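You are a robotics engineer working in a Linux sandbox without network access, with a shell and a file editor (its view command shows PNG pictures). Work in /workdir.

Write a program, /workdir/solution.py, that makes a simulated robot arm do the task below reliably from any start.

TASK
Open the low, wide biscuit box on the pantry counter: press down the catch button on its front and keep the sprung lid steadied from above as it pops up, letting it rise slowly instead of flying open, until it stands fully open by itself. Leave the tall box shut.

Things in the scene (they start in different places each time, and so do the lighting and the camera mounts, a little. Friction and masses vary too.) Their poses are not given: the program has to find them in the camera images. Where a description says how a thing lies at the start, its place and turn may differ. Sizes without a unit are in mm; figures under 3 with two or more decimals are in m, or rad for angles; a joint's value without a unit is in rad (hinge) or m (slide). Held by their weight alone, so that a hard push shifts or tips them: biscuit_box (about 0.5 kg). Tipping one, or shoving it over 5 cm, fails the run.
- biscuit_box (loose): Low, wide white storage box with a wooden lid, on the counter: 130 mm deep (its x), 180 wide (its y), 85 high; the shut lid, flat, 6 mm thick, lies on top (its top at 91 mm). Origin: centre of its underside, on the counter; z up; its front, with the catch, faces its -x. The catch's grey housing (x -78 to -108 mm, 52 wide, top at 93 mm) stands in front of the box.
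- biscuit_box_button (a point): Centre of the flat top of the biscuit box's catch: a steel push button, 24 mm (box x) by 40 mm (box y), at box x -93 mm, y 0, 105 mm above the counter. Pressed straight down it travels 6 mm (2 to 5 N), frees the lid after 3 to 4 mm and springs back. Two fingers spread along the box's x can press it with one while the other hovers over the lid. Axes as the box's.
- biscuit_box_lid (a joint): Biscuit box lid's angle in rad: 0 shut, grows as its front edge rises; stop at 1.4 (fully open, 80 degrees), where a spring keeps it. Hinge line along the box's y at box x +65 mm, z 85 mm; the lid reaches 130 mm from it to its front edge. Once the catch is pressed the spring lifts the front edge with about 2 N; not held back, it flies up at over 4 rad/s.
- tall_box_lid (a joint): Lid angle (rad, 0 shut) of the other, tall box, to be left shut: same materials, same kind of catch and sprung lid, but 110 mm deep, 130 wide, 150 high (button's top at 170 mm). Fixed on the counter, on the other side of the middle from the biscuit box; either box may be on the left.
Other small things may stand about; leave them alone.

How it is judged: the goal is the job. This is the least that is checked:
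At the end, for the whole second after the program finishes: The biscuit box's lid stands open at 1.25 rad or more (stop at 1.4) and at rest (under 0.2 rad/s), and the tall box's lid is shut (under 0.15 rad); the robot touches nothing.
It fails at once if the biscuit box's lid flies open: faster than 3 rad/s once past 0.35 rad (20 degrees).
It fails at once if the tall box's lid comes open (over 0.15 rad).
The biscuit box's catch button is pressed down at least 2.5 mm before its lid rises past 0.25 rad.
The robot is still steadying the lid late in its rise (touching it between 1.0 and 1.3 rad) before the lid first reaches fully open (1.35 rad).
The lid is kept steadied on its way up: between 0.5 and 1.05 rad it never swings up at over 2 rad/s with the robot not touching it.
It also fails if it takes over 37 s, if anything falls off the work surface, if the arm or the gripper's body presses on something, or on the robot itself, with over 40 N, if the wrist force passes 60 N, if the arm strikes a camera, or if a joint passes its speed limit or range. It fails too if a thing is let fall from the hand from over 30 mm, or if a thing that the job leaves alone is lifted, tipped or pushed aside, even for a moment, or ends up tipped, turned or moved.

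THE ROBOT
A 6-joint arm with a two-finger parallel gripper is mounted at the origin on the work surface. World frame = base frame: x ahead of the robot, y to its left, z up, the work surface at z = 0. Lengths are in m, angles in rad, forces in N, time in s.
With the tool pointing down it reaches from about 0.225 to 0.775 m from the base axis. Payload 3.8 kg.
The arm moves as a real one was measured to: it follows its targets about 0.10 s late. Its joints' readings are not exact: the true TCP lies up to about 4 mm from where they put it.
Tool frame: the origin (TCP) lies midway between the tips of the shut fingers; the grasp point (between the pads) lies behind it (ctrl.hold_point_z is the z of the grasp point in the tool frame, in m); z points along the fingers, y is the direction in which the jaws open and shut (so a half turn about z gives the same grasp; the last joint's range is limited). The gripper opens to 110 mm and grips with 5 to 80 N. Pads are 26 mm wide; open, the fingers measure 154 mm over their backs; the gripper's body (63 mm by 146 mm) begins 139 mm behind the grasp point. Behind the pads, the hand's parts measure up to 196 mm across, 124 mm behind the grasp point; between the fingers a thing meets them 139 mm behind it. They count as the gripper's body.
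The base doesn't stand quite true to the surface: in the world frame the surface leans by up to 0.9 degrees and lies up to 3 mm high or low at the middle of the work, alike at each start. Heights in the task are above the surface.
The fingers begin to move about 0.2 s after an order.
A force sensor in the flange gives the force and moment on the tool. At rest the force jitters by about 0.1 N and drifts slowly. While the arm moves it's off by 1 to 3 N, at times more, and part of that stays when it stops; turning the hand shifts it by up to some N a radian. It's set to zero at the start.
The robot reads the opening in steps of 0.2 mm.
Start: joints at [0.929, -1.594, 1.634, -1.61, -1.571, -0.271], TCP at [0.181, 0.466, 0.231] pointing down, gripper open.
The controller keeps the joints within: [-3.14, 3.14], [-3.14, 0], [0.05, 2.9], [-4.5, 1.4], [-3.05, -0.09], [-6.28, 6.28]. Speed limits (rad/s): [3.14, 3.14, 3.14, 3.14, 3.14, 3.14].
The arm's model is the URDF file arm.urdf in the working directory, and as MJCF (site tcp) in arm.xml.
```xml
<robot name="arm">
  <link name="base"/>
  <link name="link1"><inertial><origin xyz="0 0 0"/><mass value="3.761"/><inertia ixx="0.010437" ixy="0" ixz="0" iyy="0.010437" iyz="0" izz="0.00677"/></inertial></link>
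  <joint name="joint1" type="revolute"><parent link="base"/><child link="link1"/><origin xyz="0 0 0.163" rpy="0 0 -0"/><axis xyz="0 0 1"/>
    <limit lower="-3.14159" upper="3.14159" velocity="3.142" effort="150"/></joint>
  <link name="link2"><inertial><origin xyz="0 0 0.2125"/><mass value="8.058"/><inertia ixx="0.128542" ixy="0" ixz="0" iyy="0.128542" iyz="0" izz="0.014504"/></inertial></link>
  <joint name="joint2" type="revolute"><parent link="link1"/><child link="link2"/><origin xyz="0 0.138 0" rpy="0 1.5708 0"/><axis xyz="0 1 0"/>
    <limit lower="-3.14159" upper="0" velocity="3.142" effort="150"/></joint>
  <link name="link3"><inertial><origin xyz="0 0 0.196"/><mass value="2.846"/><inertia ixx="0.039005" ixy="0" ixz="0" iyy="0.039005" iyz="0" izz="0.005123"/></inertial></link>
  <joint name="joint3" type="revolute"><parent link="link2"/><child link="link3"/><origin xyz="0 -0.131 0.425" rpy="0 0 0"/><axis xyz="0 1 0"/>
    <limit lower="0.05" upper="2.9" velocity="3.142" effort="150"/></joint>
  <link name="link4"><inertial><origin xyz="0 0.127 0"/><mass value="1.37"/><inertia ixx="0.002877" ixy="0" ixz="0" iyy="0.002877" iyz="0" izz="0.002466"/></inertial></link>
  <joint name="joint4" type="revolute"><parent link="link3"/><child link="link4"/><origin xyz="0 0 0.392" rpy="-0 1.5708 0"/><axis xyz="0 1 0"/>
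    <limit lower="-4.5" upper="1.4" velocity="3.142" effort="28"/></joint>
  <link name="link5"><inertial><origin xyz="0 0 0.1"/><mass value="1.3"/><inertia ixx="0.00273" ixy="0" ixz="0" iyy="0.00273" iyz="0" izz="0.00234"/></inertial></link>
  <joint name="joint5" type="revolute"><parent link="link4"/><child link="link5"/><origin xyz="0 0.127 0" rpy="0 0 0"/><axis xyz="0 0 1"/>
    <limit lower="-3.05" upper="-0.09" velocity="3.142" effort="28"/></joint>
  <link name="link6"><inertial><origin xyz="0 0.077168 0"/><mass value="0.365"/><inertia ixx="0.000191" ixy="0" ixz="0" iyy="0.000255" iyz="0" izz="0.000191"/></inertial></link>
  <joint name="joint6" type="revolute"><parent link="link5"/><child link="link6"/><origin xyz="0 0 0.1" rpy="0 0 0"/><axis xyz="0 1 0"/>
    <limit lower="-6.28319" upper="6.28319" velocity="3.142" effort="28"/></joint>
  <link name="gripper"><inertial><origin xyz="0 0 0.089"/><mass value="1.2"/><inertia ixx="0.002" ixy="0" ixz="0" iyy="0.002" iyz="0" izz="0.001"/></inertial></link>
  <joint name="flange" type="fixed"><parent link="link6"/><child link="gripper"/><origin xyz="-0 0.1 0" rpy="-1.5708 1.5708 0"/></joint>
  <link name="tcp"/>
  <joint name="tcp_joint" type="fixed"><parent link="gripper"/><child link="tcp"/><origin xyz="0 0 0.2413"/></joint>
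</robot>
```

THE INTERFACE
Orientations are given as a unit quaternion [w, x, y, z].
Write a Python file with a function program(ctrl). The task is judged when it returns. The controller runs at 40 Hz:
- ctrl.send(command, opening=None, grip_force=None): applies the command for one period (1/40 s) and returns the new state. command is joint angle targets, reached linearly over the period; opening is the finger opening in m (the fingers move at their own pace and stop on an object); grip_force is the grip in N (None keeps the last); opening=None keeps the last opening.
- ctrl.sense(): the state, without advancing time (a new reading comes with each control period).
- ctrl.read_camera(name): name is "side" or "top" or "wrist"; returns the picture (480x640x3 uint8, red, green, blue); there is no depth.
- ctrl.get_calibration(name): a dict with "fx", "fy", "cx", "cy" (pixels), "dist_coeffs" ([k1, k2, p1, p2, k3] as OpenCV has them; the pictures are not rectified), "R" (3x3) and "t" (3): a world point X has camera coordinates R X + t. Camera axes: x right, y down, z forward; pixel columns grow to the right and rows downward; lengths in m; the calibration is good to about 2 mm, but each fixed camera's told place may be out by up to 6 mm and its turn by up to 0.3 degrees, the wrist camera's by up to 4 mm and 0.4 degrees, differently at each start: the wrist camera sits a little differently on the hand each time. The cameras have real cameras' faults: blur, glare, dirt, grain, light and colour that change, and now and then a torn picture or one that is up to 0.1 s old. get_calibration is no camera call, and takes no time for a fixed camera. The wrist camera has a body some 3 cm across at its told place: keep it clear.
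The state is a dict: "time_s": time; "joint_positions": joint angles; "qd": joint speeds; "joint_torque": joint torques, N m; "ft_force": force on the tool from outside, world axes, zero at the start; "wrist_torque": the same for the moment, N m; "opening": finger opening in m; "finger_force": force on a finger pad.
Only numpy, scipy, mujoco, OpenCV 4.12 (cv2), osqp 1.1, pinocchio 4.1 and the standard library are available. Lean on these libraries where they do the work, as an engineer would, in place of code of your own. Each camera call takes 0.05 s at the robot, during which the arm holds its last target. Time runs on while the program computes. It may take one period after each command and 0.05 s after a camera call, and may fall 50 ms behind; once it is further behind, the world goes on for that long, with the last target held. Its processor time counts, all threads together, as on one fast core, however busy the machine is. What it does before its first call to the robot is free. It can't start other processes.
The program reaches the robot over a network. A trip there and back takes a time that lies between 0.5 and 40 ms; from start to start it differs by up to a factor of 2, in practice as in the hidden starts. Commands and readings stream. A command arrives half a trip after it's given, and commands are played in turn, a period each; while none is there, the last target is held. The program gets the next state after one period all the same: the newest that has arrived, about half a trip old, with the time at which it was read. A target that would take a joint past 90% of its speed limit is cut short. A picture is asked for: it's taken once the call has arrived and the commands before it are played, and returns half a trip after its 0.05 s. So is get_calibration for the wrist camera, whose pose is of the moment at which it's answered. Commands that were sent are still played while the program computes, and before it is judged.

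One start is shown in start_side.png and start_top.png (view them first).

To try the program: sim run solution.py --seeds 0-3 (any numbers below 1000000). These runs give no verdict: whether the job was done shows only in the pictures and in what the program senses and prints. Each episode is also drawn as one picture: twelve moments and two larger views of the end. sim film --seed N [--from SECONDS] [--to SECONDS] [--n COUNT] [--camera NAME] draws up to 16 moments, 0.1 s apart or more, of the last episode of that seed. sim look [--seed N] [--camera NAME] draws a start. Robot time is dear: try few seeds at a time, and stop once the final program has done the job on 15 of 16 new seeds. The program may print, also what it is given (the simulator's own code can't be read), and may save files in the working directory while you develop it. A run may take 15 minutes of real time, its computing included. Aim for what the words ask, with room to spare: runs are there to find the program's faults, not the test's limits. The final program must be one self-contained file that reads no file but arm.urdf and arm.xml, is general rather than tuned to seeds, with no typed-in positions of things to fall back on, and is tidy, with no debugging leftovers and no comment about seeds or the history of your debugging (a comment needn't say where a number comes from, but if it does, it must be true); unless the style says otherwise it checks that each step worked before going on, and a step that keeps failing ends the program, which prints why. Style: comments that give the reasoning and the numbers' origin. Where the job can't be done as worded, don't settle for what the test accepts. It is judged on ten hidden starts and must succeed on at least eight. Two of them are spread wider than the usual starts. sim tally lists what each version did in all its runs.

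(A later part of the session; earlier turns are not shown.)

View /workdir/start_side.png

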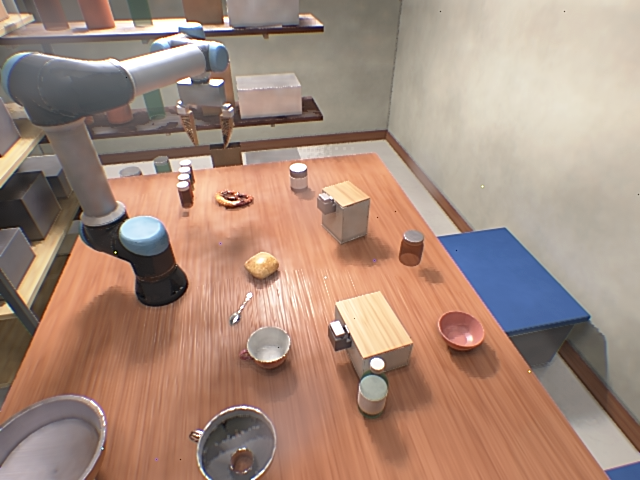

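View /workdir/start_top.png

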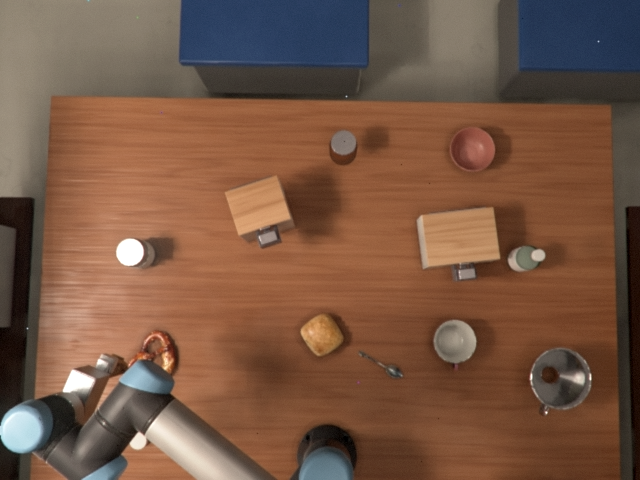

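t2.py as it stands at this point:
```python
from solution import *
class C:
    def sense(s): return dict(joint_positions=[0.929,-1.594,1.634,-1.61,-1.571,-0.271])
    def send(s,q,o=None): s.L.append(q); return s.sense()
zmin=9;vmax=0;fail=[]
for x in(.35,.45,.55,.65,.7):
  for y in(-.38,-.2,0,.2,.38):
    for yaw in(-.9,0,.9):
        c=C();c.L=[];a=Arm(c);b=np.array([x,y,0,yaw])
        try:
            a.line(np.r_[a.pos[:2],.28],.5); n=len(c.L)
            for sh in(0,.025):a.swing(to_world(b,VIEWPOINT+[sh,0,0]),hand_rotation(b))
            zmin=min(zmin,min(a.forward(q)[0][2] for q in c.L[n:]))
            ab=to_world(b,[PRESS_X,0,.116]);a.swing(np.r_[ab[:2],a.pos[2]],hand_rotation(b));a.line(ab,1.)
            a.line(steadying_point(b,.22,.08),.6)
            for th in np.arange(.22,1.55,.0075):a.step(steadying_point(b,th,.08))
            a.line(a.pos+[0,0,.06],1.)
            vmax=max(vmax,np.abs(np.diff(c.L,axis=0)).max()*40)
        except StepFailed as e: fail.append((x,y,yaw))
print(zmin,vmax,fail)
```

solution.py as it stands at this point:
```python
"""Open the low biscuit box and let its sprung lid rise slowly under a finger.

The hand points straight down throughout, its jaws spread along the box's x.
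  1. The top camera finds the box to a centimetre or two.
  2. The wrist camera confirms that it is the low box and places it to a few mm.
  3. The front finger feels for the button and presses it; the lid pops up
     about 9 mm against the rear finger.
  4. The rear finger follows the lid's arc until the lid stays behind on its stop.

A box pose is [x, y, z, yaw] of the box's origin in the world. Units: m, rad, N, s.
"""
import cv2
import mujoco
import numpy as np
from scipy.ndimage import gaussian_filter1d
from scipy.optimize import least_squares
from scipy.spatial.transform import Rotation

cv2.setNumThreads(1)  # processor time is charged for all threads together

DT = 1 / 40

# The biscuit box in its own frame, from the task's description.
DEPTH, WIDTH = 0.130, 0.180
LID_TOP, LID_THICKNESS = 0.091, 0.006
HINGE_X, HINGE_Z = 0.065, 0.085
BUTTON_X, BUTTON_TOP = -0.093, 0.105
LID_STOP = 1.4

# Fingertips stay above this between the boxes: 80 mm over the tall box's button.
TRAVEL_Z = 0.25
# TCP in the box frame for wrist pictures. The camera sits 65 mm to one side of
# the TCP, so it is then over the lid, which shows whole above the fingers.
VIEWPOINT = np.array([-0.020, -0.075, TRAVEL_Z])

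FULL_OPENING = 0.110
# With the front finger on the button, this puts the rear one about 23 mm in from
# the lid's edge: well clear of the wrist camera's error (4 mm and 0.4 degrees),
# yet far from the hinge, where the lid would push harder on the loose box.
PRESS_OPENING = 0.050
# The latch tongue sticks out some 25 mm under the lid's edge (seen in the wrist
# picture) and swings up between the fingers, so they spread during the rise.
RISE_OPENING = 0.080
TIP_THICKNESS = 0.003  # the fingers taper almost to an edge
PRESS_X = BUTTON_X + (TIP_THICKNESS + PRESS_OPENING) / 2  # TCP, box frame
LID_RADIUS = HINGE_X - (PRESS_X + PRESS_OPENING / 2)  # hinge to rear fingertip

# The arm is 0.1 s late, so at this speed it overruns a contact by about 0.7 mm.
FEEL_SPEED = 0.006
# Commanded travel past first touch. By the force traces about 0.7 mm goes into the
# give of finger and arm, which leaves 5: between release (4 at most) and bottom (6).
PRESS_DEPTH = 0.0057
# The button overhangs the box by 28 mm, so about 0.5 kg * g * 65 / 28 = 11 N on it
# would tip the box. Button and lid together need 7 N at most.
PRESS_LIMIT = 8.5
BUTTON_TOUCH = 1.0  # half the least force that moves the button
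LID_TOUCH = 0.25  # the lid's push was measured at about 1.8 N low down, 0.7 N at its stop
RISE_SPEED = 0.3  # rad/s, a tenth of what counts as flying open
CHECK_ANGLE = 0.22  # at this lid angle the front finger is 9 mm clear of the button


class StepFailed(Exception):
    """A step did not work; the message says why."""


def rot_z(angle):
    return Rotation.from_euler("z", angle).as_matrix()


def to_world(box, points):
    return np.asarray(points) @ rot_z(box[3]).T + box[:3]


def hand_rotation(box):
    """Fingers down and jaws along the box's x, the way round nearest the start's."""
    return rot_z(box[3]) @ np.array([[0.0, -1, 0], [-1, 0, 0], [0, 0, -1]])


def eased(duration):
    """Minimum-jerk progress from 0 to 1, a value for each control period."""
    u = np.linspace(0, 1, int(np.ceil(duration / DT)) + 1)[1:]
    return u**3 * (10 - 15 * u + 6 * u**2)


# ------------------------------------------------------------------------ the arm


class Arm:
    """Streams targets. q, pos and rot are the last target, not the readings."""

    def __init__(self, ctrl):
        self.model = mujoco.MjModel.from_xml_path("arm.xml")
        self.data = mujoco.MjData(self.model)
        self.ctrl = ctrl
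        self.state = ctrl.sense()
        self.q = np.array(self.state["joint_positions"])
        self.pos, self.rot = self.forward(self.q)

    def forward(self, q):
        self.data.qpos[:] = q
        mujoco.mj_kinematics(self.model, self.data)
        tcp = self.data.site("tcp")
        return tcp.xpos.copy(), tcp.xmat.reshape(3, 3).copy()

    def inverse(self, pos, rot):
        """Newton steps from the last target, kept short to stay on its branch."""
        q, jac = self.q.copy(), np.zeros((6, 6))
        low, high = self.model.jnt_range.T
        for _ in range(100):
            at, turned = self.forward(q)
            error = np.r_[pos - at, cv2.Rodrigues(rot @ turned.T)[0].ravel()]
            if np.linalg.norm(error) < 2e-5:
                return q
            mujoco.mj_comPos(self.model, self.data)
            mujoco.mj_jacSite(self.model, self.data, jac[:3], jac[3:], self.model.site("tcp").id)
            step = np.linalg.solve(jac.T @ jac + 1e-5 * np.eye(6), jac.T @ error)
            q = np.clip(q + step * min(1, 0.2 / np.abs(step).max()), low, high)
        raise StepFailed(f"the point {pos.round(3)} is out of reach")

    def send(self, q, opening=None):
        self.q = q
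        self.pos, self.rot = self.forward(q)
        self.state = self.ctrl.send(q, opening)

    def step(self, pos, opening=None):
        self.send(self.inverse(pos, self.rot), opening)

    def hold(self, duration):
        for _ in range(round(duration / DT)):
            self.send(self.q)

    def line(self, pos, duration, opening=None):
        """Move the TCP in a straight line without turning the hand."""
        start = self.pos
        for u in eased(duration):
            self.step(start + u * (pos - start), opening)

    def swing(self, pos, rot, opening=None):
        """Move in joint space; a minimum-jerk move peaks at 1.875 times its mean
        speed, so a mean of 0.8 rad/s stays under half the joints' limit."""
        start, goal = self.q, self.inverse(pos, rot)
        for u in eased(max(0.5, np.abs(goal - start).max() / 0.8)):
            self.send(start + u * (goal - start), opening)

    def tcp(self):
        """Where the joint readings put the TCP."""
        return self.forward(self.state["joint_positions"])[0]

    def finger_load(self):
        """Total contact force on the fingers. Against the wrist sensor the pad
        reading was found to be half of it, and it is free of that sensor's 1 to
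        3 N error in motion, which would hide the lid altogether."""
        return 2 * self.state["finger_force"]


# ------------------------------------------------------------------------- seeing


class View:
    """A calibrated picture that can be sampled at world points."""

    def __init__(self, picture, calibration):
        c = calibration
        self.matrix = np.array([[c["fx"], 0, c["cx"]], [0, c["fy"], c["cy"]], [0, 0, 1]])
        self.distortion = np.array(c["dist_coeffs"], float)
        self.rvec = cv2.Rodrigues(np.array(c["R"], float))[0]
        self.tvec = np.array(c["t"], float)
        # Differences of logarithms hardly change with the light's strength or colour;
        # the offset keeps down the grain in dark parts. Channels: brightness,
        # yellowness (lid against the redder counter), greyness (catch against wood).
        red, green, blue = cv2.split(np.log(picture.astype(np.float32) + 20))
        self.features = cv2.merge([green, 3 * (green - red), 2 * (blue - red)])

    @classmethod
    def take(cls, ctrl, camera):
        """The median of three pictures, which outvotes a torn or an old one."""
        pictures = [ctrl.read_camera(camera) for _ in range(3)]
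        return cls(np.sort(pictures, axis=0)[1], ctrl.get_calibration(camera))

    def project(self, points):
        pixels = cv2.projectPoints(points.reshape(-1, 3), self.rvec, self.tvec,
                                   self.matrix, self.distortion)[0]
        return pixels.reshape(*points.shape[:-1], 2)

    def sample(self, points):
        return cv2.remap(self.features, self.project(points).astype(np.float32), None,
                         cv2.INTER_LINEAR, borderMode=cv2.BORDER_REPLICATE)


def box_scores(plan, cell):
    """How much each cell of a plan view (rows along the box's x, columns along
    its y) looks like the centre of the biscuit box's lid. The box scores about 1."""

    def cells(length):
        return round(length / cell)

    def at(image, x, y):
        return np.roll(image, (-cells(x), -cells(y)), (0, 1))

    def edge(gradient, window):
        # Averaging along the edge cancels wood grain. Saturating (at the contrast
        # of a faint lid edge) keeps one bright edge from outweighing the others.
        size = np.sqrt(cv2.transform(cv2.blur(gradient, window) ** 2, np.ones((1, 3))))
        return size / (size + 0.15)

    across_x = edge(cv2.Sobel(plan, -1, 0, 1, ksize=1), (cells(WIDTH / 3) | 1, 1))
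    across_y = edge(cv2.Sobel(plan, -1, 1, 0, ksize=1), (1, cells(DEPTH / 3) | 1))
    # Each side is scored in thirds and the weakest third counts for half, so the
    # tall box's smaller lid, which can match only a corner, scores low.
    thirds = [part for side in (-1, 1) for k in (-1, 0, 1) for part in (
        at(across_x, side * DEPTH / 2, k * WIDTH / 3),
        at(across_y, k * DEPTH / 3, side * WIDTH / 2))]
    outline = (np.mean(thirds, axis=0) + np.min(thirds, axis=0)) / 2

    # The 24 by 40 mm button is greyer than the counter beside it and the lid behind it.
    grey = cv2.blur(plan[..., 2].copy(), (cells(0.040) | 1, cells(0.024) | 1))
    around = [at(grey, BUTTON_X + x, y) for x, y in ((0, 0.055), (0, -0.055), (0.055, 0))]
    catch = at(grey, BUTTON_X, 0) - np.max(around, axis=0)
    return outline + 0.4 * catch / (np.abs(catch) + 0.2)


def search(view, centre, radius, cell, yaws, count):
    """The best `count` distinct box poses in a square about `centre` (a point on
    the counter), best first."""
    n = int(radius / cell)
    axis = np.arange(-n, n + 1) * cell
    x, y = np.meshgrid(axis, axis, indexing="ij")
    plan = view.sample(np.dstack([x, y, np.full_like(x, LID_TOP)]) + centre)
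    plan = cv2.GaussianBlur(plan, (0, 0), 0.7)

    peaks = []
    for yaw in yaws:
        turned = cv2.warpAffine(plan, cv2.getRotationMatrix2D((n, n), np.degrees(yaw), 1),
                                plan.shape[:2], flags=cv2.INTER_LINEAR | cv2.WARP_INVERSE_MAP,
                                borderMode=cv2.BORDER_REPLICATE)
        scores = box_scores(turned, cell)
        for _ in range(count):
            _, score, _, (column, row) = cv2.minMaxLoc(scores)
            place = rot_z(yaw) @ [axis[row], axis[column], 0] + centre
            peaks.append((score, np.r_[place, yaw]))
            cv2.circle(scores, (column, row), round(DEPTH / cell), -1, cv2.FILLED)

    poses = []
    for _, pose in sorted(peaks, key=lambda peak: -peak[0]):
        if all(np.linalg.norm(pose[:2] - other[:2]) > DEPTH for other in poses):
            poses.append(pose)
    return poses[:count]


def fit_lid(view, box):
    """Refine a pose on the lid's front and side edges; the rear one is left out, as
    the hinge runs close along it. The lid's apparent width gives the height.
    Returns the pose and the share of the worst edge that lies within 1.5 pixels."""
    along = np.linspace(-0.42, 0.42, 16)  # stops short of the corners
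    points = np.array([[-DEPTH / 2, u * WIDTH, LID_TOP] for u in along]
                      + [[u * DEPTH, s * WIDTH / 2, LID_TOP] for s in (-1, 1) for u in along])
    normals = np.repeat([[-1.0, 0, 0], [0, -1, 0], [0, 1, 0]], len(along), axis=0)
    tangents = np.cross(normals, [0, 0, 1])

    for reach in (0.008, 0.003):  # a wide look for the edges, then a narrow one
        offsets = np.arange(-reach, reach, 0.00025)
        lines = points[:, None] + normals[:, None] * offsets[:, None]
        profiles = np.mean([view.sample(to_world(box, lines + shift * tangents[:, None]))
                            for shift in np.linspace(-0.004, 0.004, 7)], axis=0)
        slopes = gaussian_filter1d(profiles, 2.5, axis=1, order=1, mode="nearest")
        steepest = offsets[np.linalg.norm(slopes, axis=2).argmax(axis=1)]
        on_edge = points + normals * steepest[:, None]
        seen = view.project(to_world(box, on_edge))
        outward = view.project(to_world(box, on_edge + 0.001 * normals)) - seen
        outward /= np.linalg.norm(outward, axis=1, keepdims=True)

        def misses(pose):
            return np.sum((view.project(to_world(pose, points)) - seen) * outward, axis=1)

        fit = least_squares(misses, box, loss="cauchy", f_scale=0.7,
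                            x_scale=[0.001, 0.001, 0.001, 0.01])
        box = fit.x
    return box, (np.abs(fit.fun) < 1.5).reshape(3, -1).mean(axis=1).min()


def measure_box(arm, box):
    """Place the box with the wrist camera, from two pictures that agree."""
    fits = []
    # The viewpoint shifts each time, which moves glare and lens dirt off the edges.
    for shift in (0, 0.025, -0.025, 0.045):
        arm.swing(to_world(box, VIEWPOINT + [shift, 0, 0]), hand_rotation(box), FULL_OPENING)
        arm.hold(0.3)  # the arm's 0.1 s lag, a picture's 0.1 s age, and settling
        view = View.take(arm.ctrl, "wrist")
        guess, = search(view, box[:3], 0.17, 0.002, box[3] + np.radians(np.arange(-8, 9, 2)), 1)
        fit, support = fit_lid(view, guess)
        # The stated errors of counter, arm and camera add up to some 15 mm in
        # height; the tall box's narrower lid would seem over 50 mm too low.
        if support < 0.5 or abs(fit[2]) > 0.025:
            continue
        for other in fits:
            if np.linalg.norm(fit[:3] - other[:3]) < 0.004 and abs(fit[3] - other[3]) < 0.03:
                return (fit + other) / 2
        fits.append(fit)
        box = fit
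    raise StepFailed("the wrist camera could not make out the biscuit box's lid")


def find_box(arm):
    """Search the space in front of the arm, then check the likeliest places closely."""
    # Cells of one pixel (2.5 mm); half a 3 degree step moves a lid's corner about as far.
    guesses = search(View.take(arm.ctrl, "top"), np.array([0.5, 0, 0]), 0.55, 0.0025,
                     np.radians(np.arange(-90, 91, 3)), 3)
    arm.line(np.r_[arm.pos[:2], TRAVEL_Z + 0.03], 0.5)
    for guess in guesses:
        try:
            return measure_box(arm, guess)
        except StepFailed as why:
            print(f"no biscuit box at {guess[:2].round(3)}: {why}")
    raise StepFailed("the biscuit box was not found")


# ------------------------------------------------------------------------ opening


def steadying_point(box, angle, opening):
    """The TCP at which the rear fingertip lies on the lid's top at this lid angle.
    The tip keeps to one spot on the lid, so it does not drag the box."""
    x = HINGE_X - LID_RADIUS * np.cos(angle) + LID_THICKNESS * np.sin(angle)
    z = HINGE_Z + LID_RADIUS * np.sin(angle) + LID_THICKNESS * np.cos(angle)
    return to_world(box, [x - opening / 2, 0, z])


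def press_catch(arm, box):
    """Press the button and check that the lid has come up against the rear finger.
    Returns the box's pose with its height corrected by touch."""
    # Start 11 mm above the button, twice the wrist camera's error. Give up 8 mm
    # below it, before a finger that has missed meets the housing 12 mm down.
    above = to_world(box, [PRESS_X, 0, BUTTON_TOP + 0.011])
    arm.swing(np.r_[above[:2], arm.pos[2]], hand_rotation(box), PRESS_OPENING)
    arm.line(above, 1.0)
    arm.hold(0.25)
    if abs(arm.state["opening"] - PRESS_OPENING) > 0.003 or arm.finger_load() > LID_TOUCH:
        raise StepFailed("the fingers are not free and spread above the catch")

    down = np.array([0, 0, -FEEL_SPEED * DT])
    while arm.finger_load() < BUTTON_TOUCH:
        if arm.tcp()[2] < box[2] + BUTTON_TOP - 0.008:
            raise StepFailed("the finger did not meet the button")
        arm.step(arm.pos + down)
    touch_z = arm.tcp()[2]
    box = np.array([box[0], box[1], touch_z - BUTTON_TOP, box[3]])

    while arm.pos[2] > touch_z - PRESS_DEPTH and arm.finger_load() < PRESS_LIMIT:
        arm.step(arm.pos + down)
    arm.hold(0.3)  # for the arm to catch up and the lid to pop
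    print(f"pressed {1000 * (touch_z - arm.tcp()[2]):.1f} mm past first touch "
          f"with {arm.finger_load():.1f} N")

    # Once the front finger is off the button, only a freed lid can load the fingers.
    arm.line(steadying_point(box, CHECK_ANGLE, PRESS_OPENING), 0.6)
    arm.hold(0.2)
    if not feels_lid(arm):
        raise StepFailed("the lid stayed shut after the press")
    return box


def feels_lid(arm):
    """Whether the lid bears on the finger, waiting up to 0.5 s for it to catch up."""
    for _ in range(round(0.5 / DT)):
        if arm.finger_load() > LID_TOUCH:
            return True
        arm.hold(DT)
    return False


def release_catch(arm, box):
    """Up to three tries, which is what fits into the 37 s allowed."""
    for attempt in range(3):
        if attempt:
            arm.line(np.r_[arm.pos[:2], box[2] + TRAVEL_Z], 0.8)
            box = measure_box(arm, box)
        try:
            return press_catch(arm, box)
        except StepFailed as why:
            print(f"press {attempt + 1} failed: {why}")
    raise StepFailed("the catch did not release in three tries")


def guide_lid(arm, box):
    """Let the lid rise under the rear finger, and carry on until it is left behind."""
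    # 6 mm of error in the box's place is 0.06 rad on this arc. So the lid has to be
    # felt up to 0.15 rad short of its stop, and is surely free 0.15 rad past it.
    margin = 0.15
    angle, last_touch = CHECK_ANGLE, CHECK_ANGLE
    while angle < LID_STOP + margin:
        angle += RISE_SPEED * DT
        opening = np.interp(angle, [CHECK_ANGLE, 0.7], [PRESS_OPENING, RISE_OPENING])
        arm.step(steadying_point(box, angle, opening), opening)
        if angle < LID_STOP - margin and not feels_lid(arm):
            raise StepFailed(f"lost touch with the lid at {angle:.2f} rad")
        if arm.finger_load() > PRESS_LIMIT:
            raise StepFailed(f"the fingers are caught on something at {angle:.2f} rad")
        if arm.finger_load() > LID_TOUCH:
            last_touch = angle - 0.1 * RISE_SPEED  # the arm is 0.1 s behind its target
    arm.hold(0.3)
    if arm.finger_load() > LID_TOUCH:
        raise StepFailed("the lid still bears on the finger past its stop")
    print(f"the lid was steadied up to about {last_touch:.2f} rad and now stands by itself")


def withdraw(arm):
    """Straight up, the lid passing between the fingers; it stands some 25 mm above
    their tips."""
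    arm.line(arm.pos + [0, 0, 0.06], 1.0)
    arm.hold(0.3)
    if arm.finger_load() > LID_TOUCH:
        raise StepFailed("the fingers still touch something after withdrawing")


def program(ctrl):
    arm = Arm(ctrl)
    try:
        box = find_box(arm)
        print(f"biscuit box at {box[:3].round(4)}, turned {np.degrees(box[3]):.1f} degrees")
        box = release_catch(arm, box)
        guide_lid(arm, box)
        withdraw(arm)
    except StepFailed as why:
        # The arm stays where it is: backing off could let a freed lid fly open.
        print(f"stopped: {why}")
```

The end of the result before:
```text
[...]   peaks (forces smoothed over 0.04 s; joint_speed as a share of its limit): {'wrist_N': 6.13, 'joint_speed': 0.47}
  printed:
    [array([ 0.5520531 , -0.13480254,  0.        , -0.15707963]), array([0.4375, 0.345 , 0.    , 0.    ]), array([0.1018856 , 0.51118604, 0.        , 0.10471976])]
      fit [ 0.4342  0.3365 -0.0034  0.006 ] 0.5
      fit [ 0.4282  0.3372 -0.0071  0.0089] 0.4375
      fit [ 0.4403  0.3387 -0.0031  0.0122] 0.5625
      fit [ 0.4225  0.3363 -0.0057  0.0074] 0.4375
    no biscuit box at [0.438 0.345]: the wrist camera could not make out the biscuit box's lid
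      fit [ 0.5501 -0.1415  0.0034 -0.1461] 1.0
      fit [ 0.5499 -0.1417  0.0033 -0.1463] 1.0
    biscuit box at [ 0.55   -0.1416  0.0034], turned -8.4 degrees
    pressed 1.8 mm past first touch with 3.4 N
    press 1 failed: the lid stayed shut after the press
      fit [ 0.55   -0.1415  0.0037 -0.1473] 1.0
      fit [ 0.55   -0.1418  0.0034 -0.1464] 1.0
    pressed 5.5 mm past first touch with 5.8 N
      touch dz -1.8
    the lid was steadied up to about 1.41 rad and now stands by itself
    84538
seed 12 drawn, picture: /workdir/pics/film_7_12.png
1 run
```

```bash
cd /workdir; cat > t3.py <<'E'
import pickle,glob
import solution as S
from solution import *
best=[0]; _b=S.box_scores
def bs(p,c):
    r=_b(p,c); best[0]=max(best[0],r.max()); return r
S.box_scores=bs; T=[]
for f in sorted(glob.glob('data/s_*.pkl')):
    log,pics,G=pickle.load(open(f,'rb'))
    for i,(nm,ims,c) in enumerate(pics[1:-2]):
        box=np.array([.4375,.345,0,0]) if '84538' in f and i<4 else G['box']
        im=np.sort(ims,0)[1]; v=View(im,c); best[0]=0
        g=search(v,box[:3],.17,.002,box[3]+np.radians(np.arange(-8,9,2)),1)[0]; fit,sup=fit_lid(v,g)
        print(f,i,round(float(best[0]),2),sup)
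        if '84538' in f and i<4:
            im=im[...,::-1].copy(); cv2.polylines(im,[v.project(to_world(fit,[[-.065,-.09,.091],[.065,-.09,.091],[.065,.09,.091],[-.065,.09,.091]])).round().astype(np.int32)],True,(0,255,0)); T.append(im)
cv2.imwrite('m.png',np.vstack([np.hstack(T[:2]),np.hstack(T[2:])]))
E
python3 t3.py
```

View /workdir/m.png

```text
data/s_32992.pkl 0 1.0 1.0
data/s_32992.pkl 1 1.01 1.0
data/s_63523.pkl 0 1.01 1.0
data/s_63523.pkl 1 1.01 1.0
data/s_76793.pkl 0 1.05 1.0
data/s_76793.pkl 1 1.04 1.0
data/s_84538.pkl 0 0.7 0.5
data/s_84538.pkl 1 0.68 0.4375
data/s_84538.pkl 2 0.7 0.5625
data/s_84538.pkl 3 0.71 0.5
data/s_84538.pkl 4 1.05 1.0
data/s_84538.pkl 5 1.05 1.0
data/s_84538.pkl 6 1.05 1.0
data/s_84538.pkl 7 1.05 1.0
data/s_92829.pkl 0 1.06 1.0
data/s_92829.pkl 1 1.08 1.0
```

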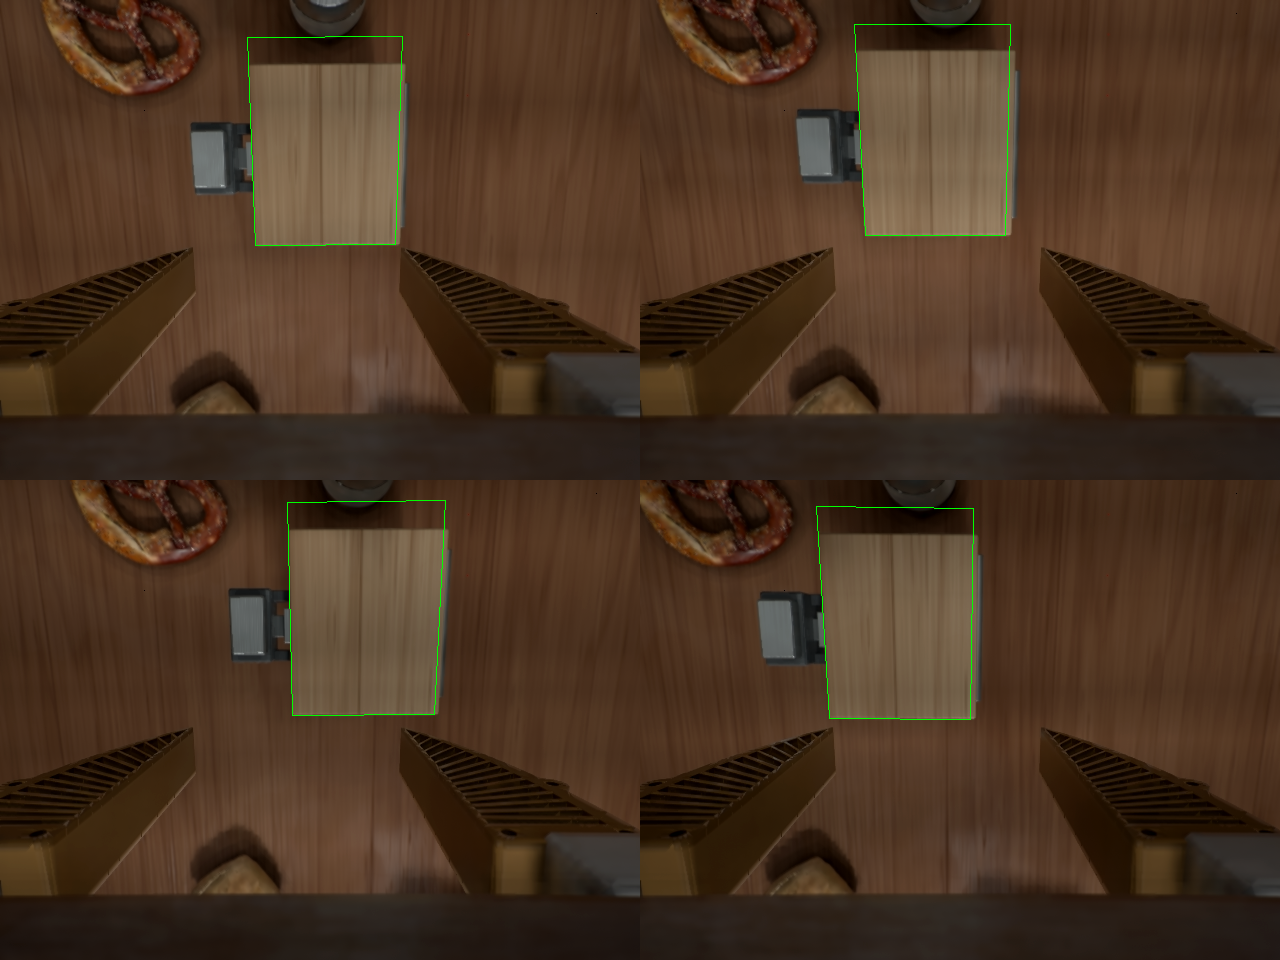

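```bash
cd /workdir; python3 - <<'E'
s=open('solution.py').read()
def r(a,b):
    global s
    assert a in s,a; s=s.replace(a,b)
r('''    """Place the box with the wrist camera, from two pictures that agree."""
    fits = []
    # The viewpoint shifts each time, which moves glare and lens dirt off the edges.
    for shift in (0, 0.025, -0.025, 0.045):''','''    """Place the box with the wrist camera, from two viewpoints that agree.

    Agreement is also what rules out the tall box. Its lid is smaller but 65 mm
    nearer, so it can look much the same in one picture; but over a 40 mm shift of
    the camera it seems to move by 8 mm. The shift also moves glare off the edges."""
    fits = []
    for shift in (0, -0.04, 0.04, -0.08):''')
r('''        # The stated errors of counter, arm and camera add up to some 15 mm in
        # height; the tall box's narrower lid would seem over 50 mm too low.
        if support < 0.5 or''','''        # Most of each edge must be there, at a believable height: the stated errors
        # of counter, arm and camera add up to some 15 mm.
        if support < 0.65 or''')
r("other[:3]) < 0.004","other[:3]) < 0.003")
r('''Each side is scored in thirds and the weakest third counts for half, so the
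    # tall box's smaller lid, which can match only a corner, scores low.''','''Each side is scored in thirds and the weakest third counts for half, so the
    # tall box's narrower lid, which cannot match all four sides, scores lower.''')
open('solution.py','w').write(s)
E
python3 t2.py; sim run solution.py --seeds 1000-1007
```

```text
0.24999126557240142 1.499709288344615 [(0.65, -0.38, 0.9), (0.7, -0.38, -0.9), (0.7, -0.38, 0), (0.7, -0.38, 0.9), (0.7, 0.38, 0), (0.7, 0.38, 0.9)]
seed 1000: ran (18.31 s, 0.7 s of it while the program computed)
  peaks (forces smoothed over 0.04 s; joint_speed as a share of its limit): {'wrist_N': 5.4, 'joint_speed': 0.47}
  printed:
    biscuit box at [ 0.4931 -0.2525  0.0021], turned -2.5 degrees
    pressed 3.8 mm past first touch with 5.2 N
    the lid was steadied up to about 1.40 rad and now stands by itself
seed 1001: ran (17.62 s, 0.69 s of it while the program computed)
  peaks (forces smoothed over 0.04 s; joint_speed as a share of its limit): {'wrist_N': 6.08, 'joint_speed': 0.47}
  printed:
    biscuit box at [ 0.525   0.0143 -0.0014], turned -0.4 degrees
    pressed 5.4 mm past first touch with 5.7 N
    the lid was steadied up to about 1.38 rad and now stands by itself
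seed 1002: ran (18.67 s, 0.74 s of it while the program computed)
  peaks (forces smoothed over 0.04 s; joint_speed as a share of its limit): {'wrist_N': 6.07, 'joint_speed': 0.48}
  printed:
    biscuit box at [ 0.5332 -0.313   0.0046], turned -26.1 degrees
    pressed 5.4 mm past first touch with 5.7 N
    the lid was steadied up to about 1.40 rad and now stands by itself
seed 1003: ran (17.23 s, 0.72 s of it while the program computed)
  peaks (forces smoothed over 0.04 s; joint_speed as a share of its limit): {'wrist_N': 6.06, 'joint_speed': 0.47}
  printed:
    biscuit box at [ 0.5454  0.1563 -0.0015], turned -10.1 degrees
    pressed 5.4 mm past first touch with 5.7 N
    the lid was steadied up to about 1.41 rad and now stands by itself
seed 1004: ran (18.41 s, 0.77 s of it while the program computed)
  peaks (forces smoothed over 0.04 s; joint_speed as a share of its limit): {'wrist_N': 6.21, 'joint_speed': 0.47}
  printed:
    biscuit box at [0.5428 0.059  0.0027], turned 4.0 degrees
    pressed 5.4 mm past first touch with 5.9 N
    the lid was steadied up to about 1.40 rad and now stands by itself
seed 1005: ran (18.07 s, 0.71 s of it while the program computed)
  peaks (forces smoothed over 0.04 s; joint_speed as a share of its limit): {'wrist_N': 6.44, 'joint_speed': 0.47}
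  printed:
    biscuit box at [5.051e-01 2.410e-01 5.000e-04], turned 22.3 degrees
    pressed 5.4 mm past first touch with 6.0 N
    the lid was steadied up to about 1.39 rad and now stands by itself
seed 1006: ran (17.62 s, 0.68 s of it while the program computed)
  peaks (forces smoothed over 0.04 s; joint_speed as a share of its limit): {'wrist_N': 6.07, 'joint_speed': 0.47}
  printed:
    biscuit box at [ 0.5137 -0.3211 -0.0015], turned -37.7 degrees
    pressed 5.4 mm past first touch with 5.7 N
    the lid was steadied up to about 1.41 rad and now stands by itself
seed 1007: ran (17.96 s, 0.72 s of it while the program computed)
  peaks (forces smoothed over 0.04 s; joint_speed as a share of its limit): {'wrist_N': 6.05, 'joint_speed': 0.47}
  printed:
    biscuit box at [ 0.5319 -0.2205  0.0013], turned -27.9 degrees
    pressed 5.4 mm past first touch with 5.7 N
    the lid was steadied up to about 1.41 rad and now stands by itself
seed 1000 drawn, picture: /workdir/pics/film_15_1000.png
seed 1001 drawn, picture: /workdir/pics/film_15_1001.png
seed 1002 drawn, picture: /workdir/pics/film_15_1002.png
seed 1003 drawn, picture: /workdir/pics/film_15_1003.png
seed 1004 drawn, picture: /workdir/pics/film_15_1004.png
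seed 1005 drawn, picture: /workdir/pics/film_15_1005.png
seed 1006 drawn, picture: /workdir/pics/film_15_1006.png
seed 1007 drawn, picture: /workdir/pics/film_15_1007.png
8 run
```

```bash
cd /workdir; cat > ends.py <<'E'
import cv2,numpy as np,sys,glob
T=[]
for s in range(int(sys.argv[1]),int(sys.argv[1])+8):
    a=cv2.imread(sorted(glob.glob(f'pics/film_*_{s}.png'))[0]); T.append(cv2.resize(np.hstack([cv2.resize(a[:225,:300],(600,450)),a[675:1125]]),None,fx=.6,fy=.6,interpolation=cv2.INTER_AREA))
cv2.imwrite('e.png',np.vstack([np.hstack(T[i:i+2]) for i in range(0,8,2)]))
E
python3 ends.py 1000; cat solution.py wrap.txt > dev.py; sim run dev.py --seeds 1000; python3 - <<'E'
import pickle,glob,os,numpy as np
f=max(glob.glob('data/s_*'),key=os.path.getmtime); log,_,_=pickle.load(open(f,'rb'))
f=np.array([2*l['finger_force'] for l in log]); i=np.argmax(f>0.5); print(f[i-2:i+70].round(1))
E
```

View /workdir/e.png

```text
seed 1000: ran (18.77 s, 0.7 s of it while the program computed)
  peaks (forces smoothed over 0.04 s; joint_speed as a share of its limit): {'wrist_N': 5.4, 'joint_speed': 0.47}
  printed:
      fit [ 0.4931 -0.2529  0.0023 -0.0429] 1.0
      fit [ 0.4931 -0.2521  0.0019 -0.043 ] 1.0
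    biscuit box at [ 0.4931 -0.2525  0.0021], turned -2.5 degrees
    pressed 3.8 mm past first touch with 5.2 N
      touch dz 0.3
    the lid was steadied up to about 1.40 rad and now stands by itself
    48457
seed 1000 drawn, picture: /workdir/pics/film_16_1000.png
1 run
[ 0.   0.2  0.8  1.4  2.1  2.8  2.9  3.   3.1  3.2  3.2  3.3  3.4  3.4
  3.5  3.6  3.6  3.7  3.8  3.8  3.9  4.   4.   4.1  4.2  2.3 11.5  5.2
  5.   5.1  5.1  5.1  5.2  5.2  5.2  5.2  5.2  5.2  5.2  5.2  5.2  5.2
  5.1  4.9  4.9  4.8  4.7  4.5  4.2  3.9  3.6  3.2  2.4  1.9  1.9  1.9
  1.9  1.9  1.9  1.9  1.9  1.9  1.9  1.9  1.9  1.9  1.9  1.9  1.9  1.9
  1.9  1.9]
```

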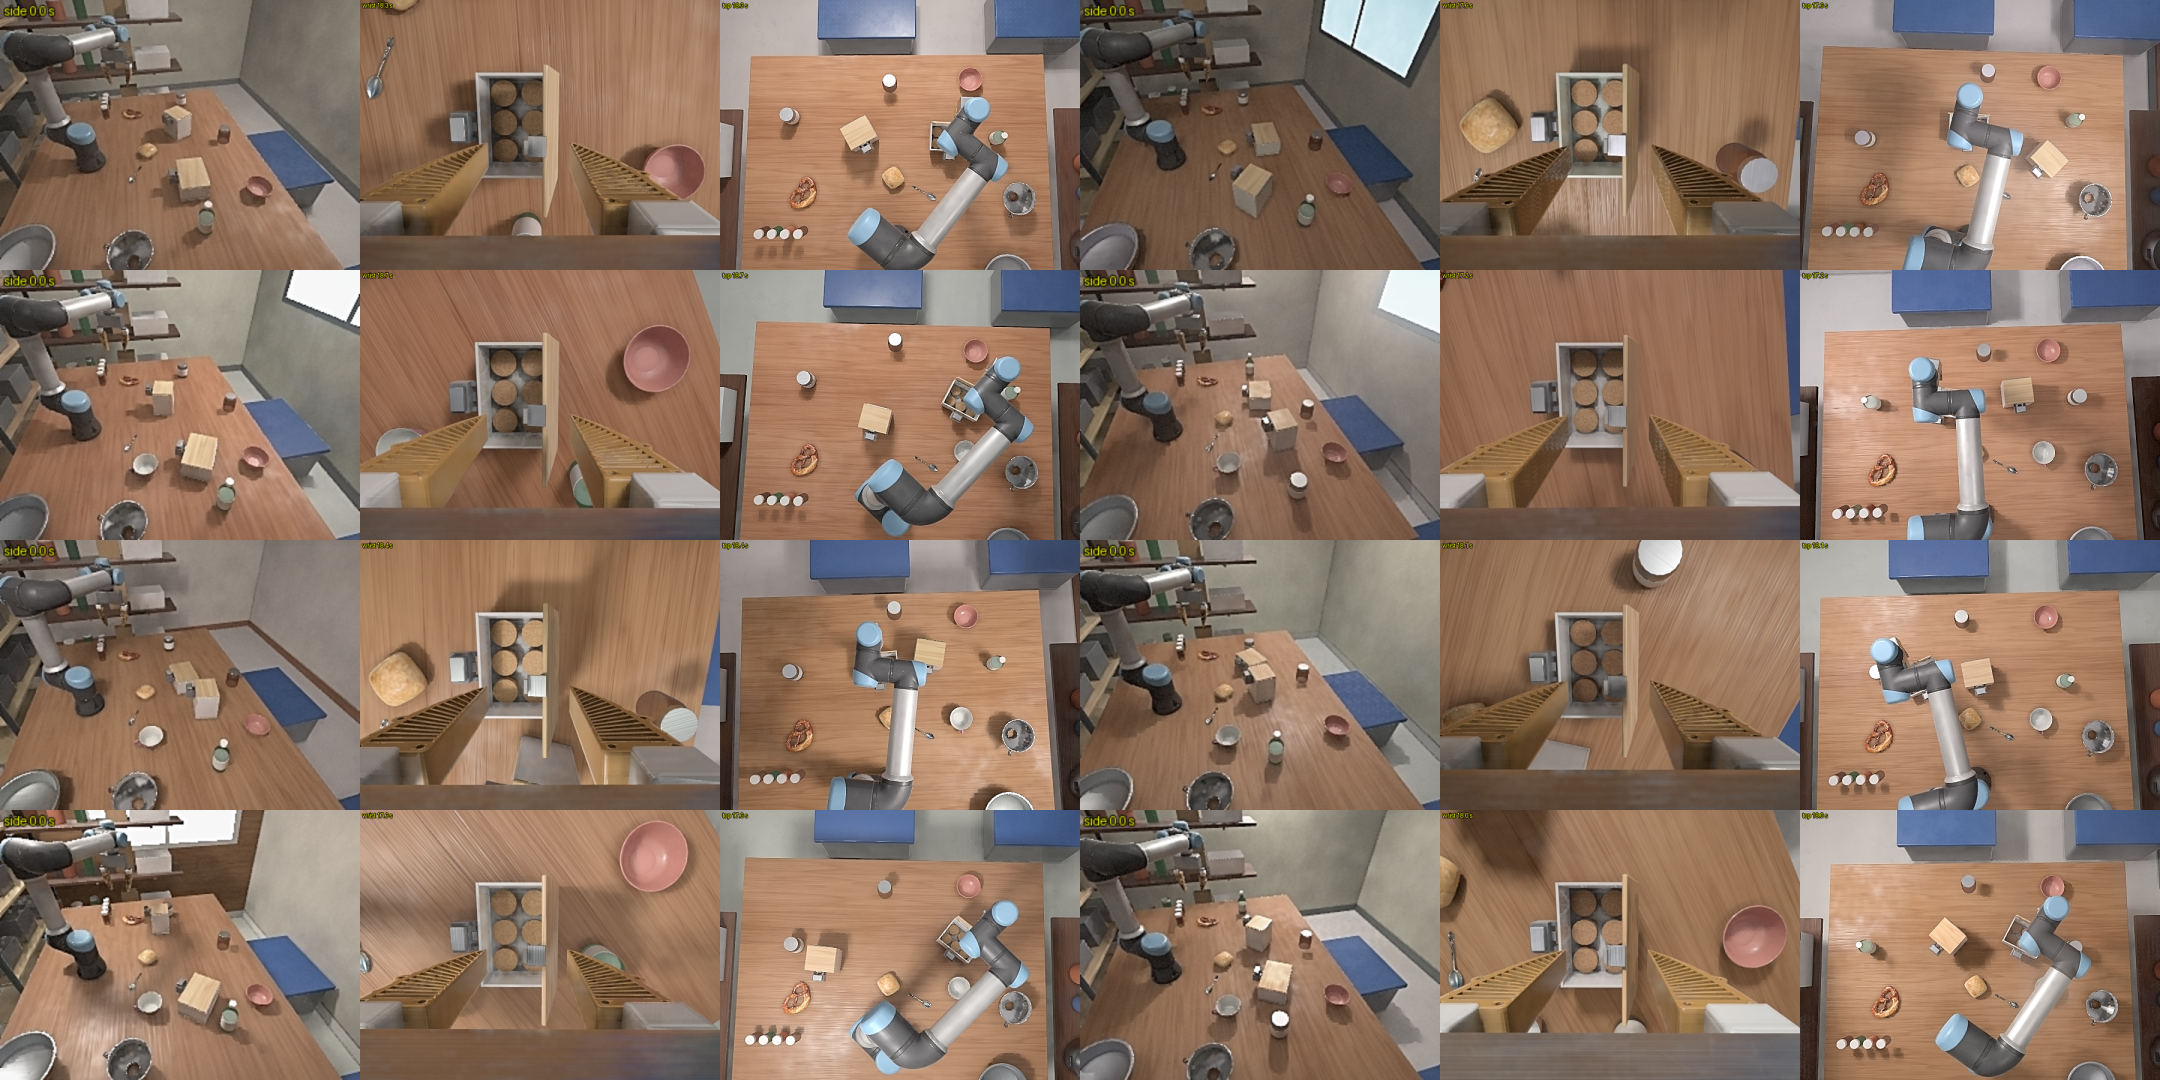

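```bash
cd /workdir; sim run solution.py --seeds 1008-1015 | grep -v drawn; python3 ends.py 1008; sim film --seed 1010 --from 8.5 --to 16.5 --n 16 --camera side; sim tally
```

View /workdir/e.png

```text
seed 1008: ran (18.57 s, 0.78 s of it while the program computed)
  peaks (forces smoothed over 0.04 s; joint_speed as a share of its limit): {'wrist_N': 5.14, 'joint_speed': 0.47}
  printed:
    biscuit box at [ 0.5533 -0.0526  0.0027], turned 14.6 degrees
    pressed 3.9 mm past first touch with 4.9 N
    the lid was steadied up to about 1.42 rad and now stands by itself
seed 1009: ran (17.37 s, 0.77 s of it while the program computed)
  peaks (forces smoothed over 0.04 s; joint_speed as a share of its limit): {'wrist_N': 6.18, 'joint_speed': 0.47}
  printed:
    biscuit box at [ 0.5075  0.26   -0.0033], turned 18.3 degrees
    pressed 5.4 mm past first touch with 5.8 N
    the lid was steadied up to about 1.41 rad and now stands by itself
seed 1010: ran (18.32 s, 0.65 s of it while the program computed)
  peaks (forces smoothed over 0.04 s; joint_speed as a share of its limit): {'wrist_N': 5.97, 'joint_speed': 0.47}
  printed:
    biscuit box at [ 0.4811 -0.1824 -0.0031], turned 30.6 degrees
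    pressed 5.5 mm past first touch with 5.7 N
    the lid was steadied up to about 1.41 rad and now stands by itself
seed 1011: ran (18.07 s, 0.72 s of it while the program computed)
  peaks (forces smoothed over 0.04 s; joint_speed as a share of its limit): {'wrist_N': 6.1, 'joint_speed': 0.48}
  printed:
    biscuit box at [ 0.468  -0.3086  0.0007], turned -37.6 degrees
    pressed 5.4 mm past first touch with 5.8 N
    the lid was steadied up to about 1.39 rad and now stands by itself
seed 1012: ran (17.58 s, 0.7 s of it while the program computed)
  peaks (forces smoothed over 0.04 s; joint_speed as a share of its limit): {'wrist_N': 6.13, 'joint_speed': 0.46}
  printed:
    biscuit box at [ 0.4698  0.3319 -0.0009], turned 13.6 degrees
    pressed 5.5 mm past first touch with 5.8 N
    the lid was steadied up to about 1.44 rad and now stands by itself
seed 1013: ran (17.57 s, 0.72 s of it while the program computed)
  peaks (forces smoothed over 0.04 s; joint_speed as a share of its limit): {'wrist_N': 6.1, 'joint_speed': 0.47}
  printed:
    biscuit box at [0.5817 0.0423 0.0011], turned -31.8 degrees
    pressed 5.4 mm past first touch with 5.8 N
    the lid was steadied up to about 1.41 rad and now stands by itself
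seed 1014: ran (18.71 s, 0.72 s of it while the program computed)
  peaks (forces smoothed over 0.04 s; joint_speed as a share of its limit): {'wrist_N': 6.2, 'joint_speed': 0.47}
  printed:
    biscuit box at [ 0.4628 -0.2907  0.0011], turned 12.2 degrees
    pressed 5.4 mm past first touch with 5.9 N
    the lid was steadied up to about 1.41 rad and now stands by itself
seed 1015: ran (18.55 s, 0.77 s of it while the program computed)
  peaks (forces smoothed over 0.04 s; joint_speed as a share of its limit): {'wrist_N': 6.36, 'joint_speed': 0.47}
  printed:
    biscuit box at [ 0.5464 -0.2082  0.0013], turned 5.4 degrees
    pressed 5.4 mm past first touch with 6.0 N
    the lid was steadied up to about 1.37 rad and now stands by itself
8 run
picture: /workdir/pics/part_2_1010.png
version 1, probe.py: 1 runs, on seeds 0; peak wrist force 0 N, highest fall 0 mm, largest shift of a thing to be left alone 0 mm
version 2, probe.py: 1 runs, on seeds 1; peak wrist force 8 N, highest fall 0 mm, largest shift of a thing to be left alone 0 mm
version 3, dev.py: 4 runs, on seeds 9,11,39,41; peak wrist force 6 N, highest fall 0 mm, largest shift of a thing to be left alone 0 mm
version 4, dev.py: 1 runs, on seeds 12; peak wrist force 6 N, highest fall 0 mm, largest shift of a thing to be left alone 0 mm
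version 5, solution.py as it stands: 16 runs, on seeds 1000-1015; peak wrist force 6 N, highest fall 0 mm, largest shift of a thing to be left alone 0 mm
version 6, dev.py: 1 runs, on seeds 1000; peak wrist force 5 N, highest fall 0 mm, largest shift of a thing to be left alone 0 mm
```

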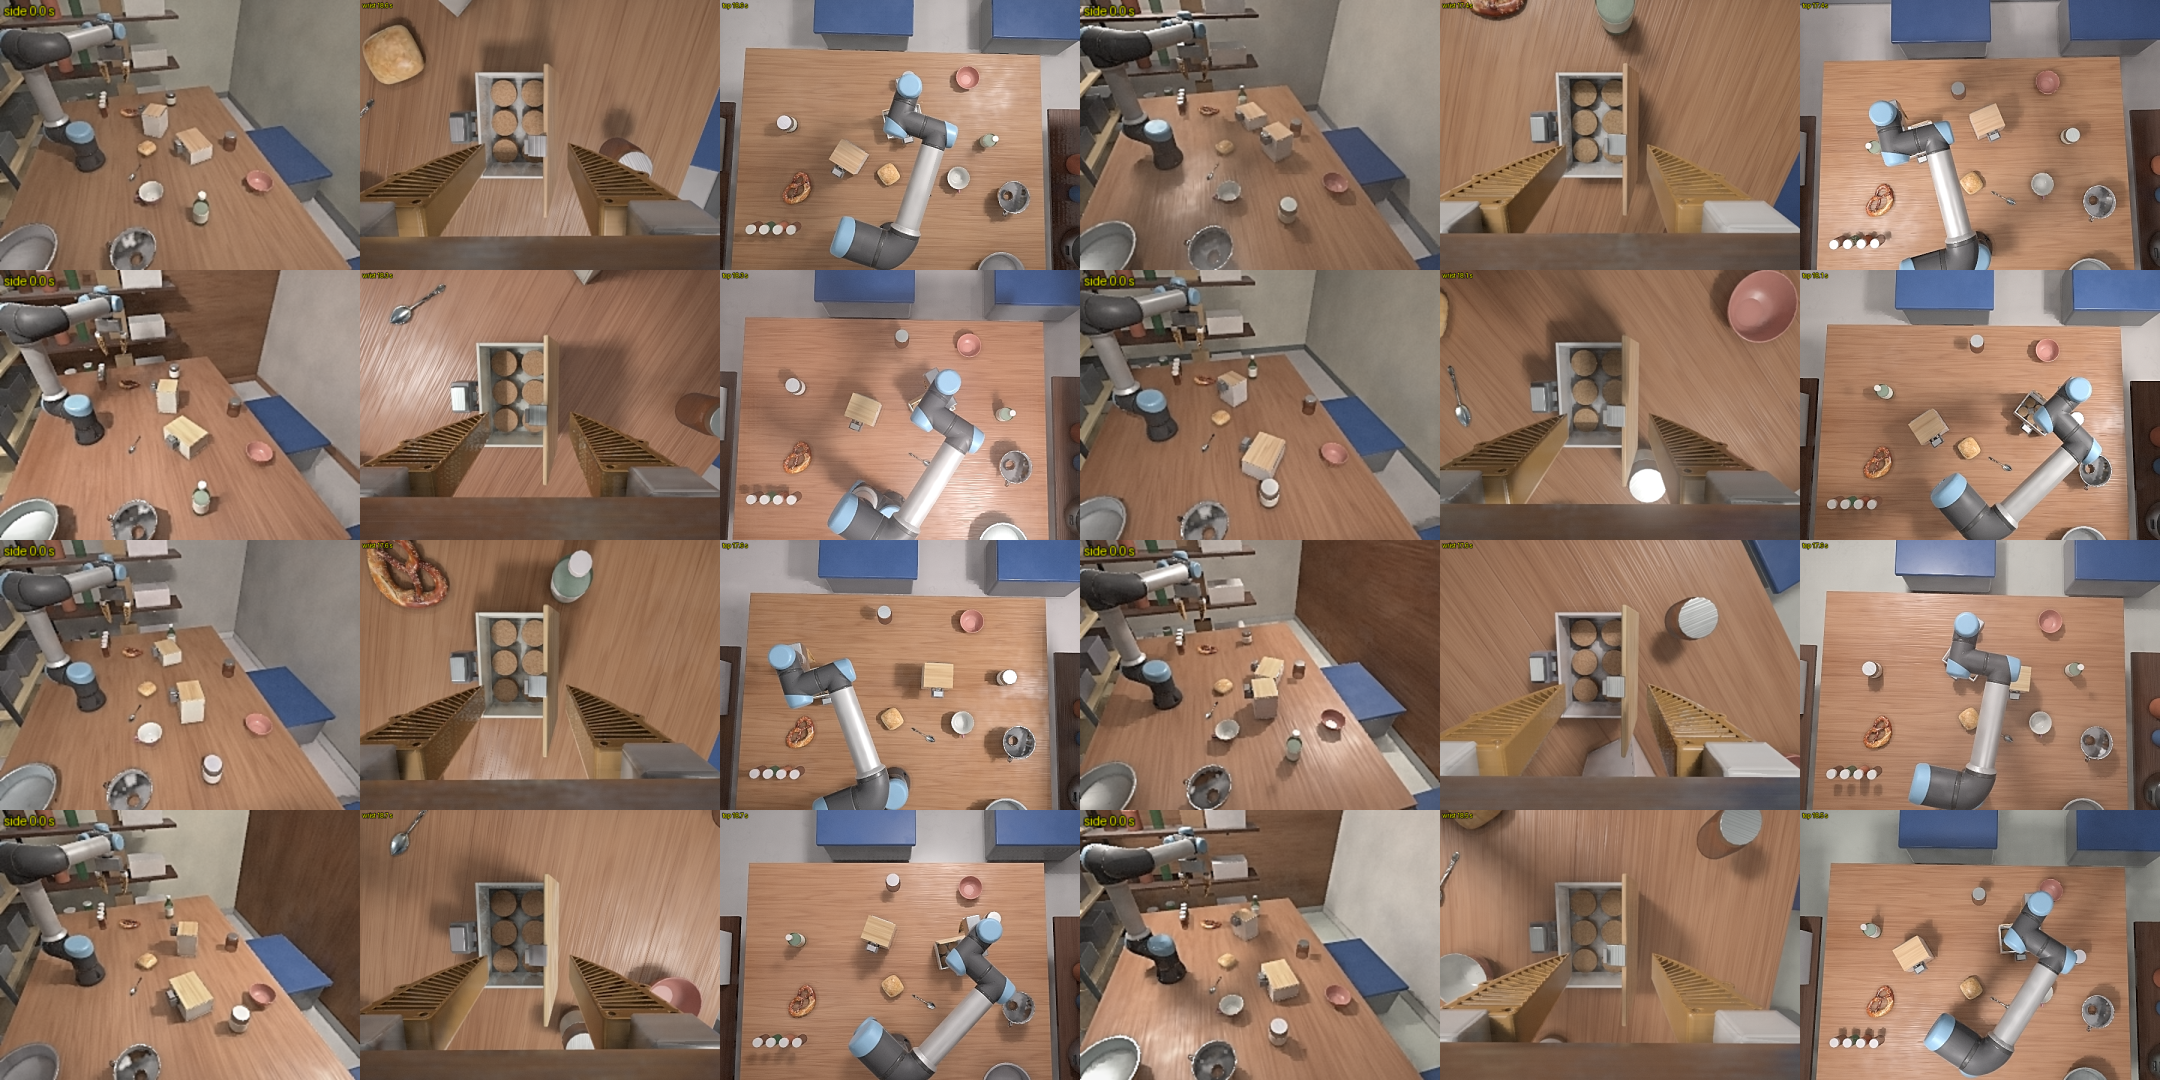

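View /workdir/pics/part_2_1010.png

```bash
cd /workdir; rm -rf dev.py probe.py det.py t?.py v.py v2.py wrap.txt ends.py m.png w.png e.png data __pycache__; ls
```

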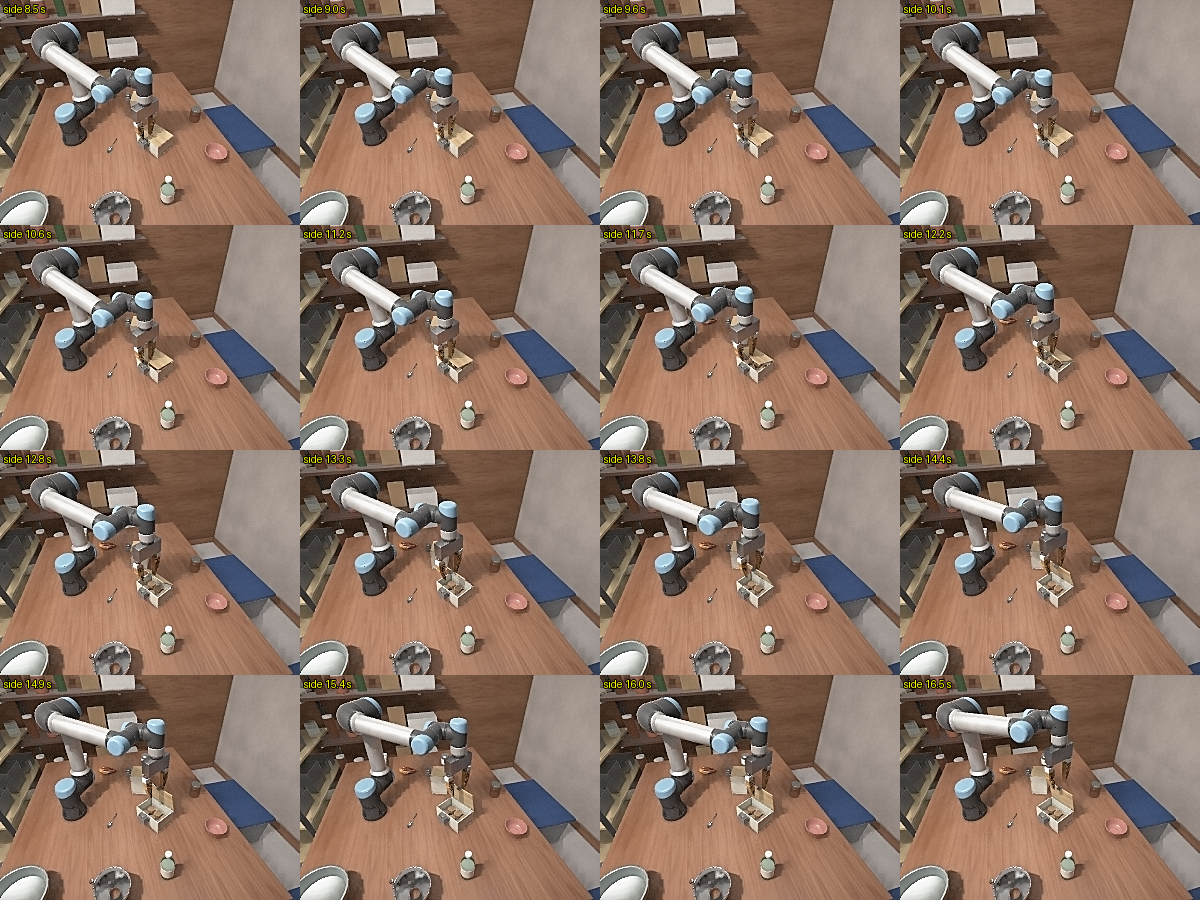

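```text
arm.urdf
arm.xml
pics
solution.py
start_side.png
start_top.png
```

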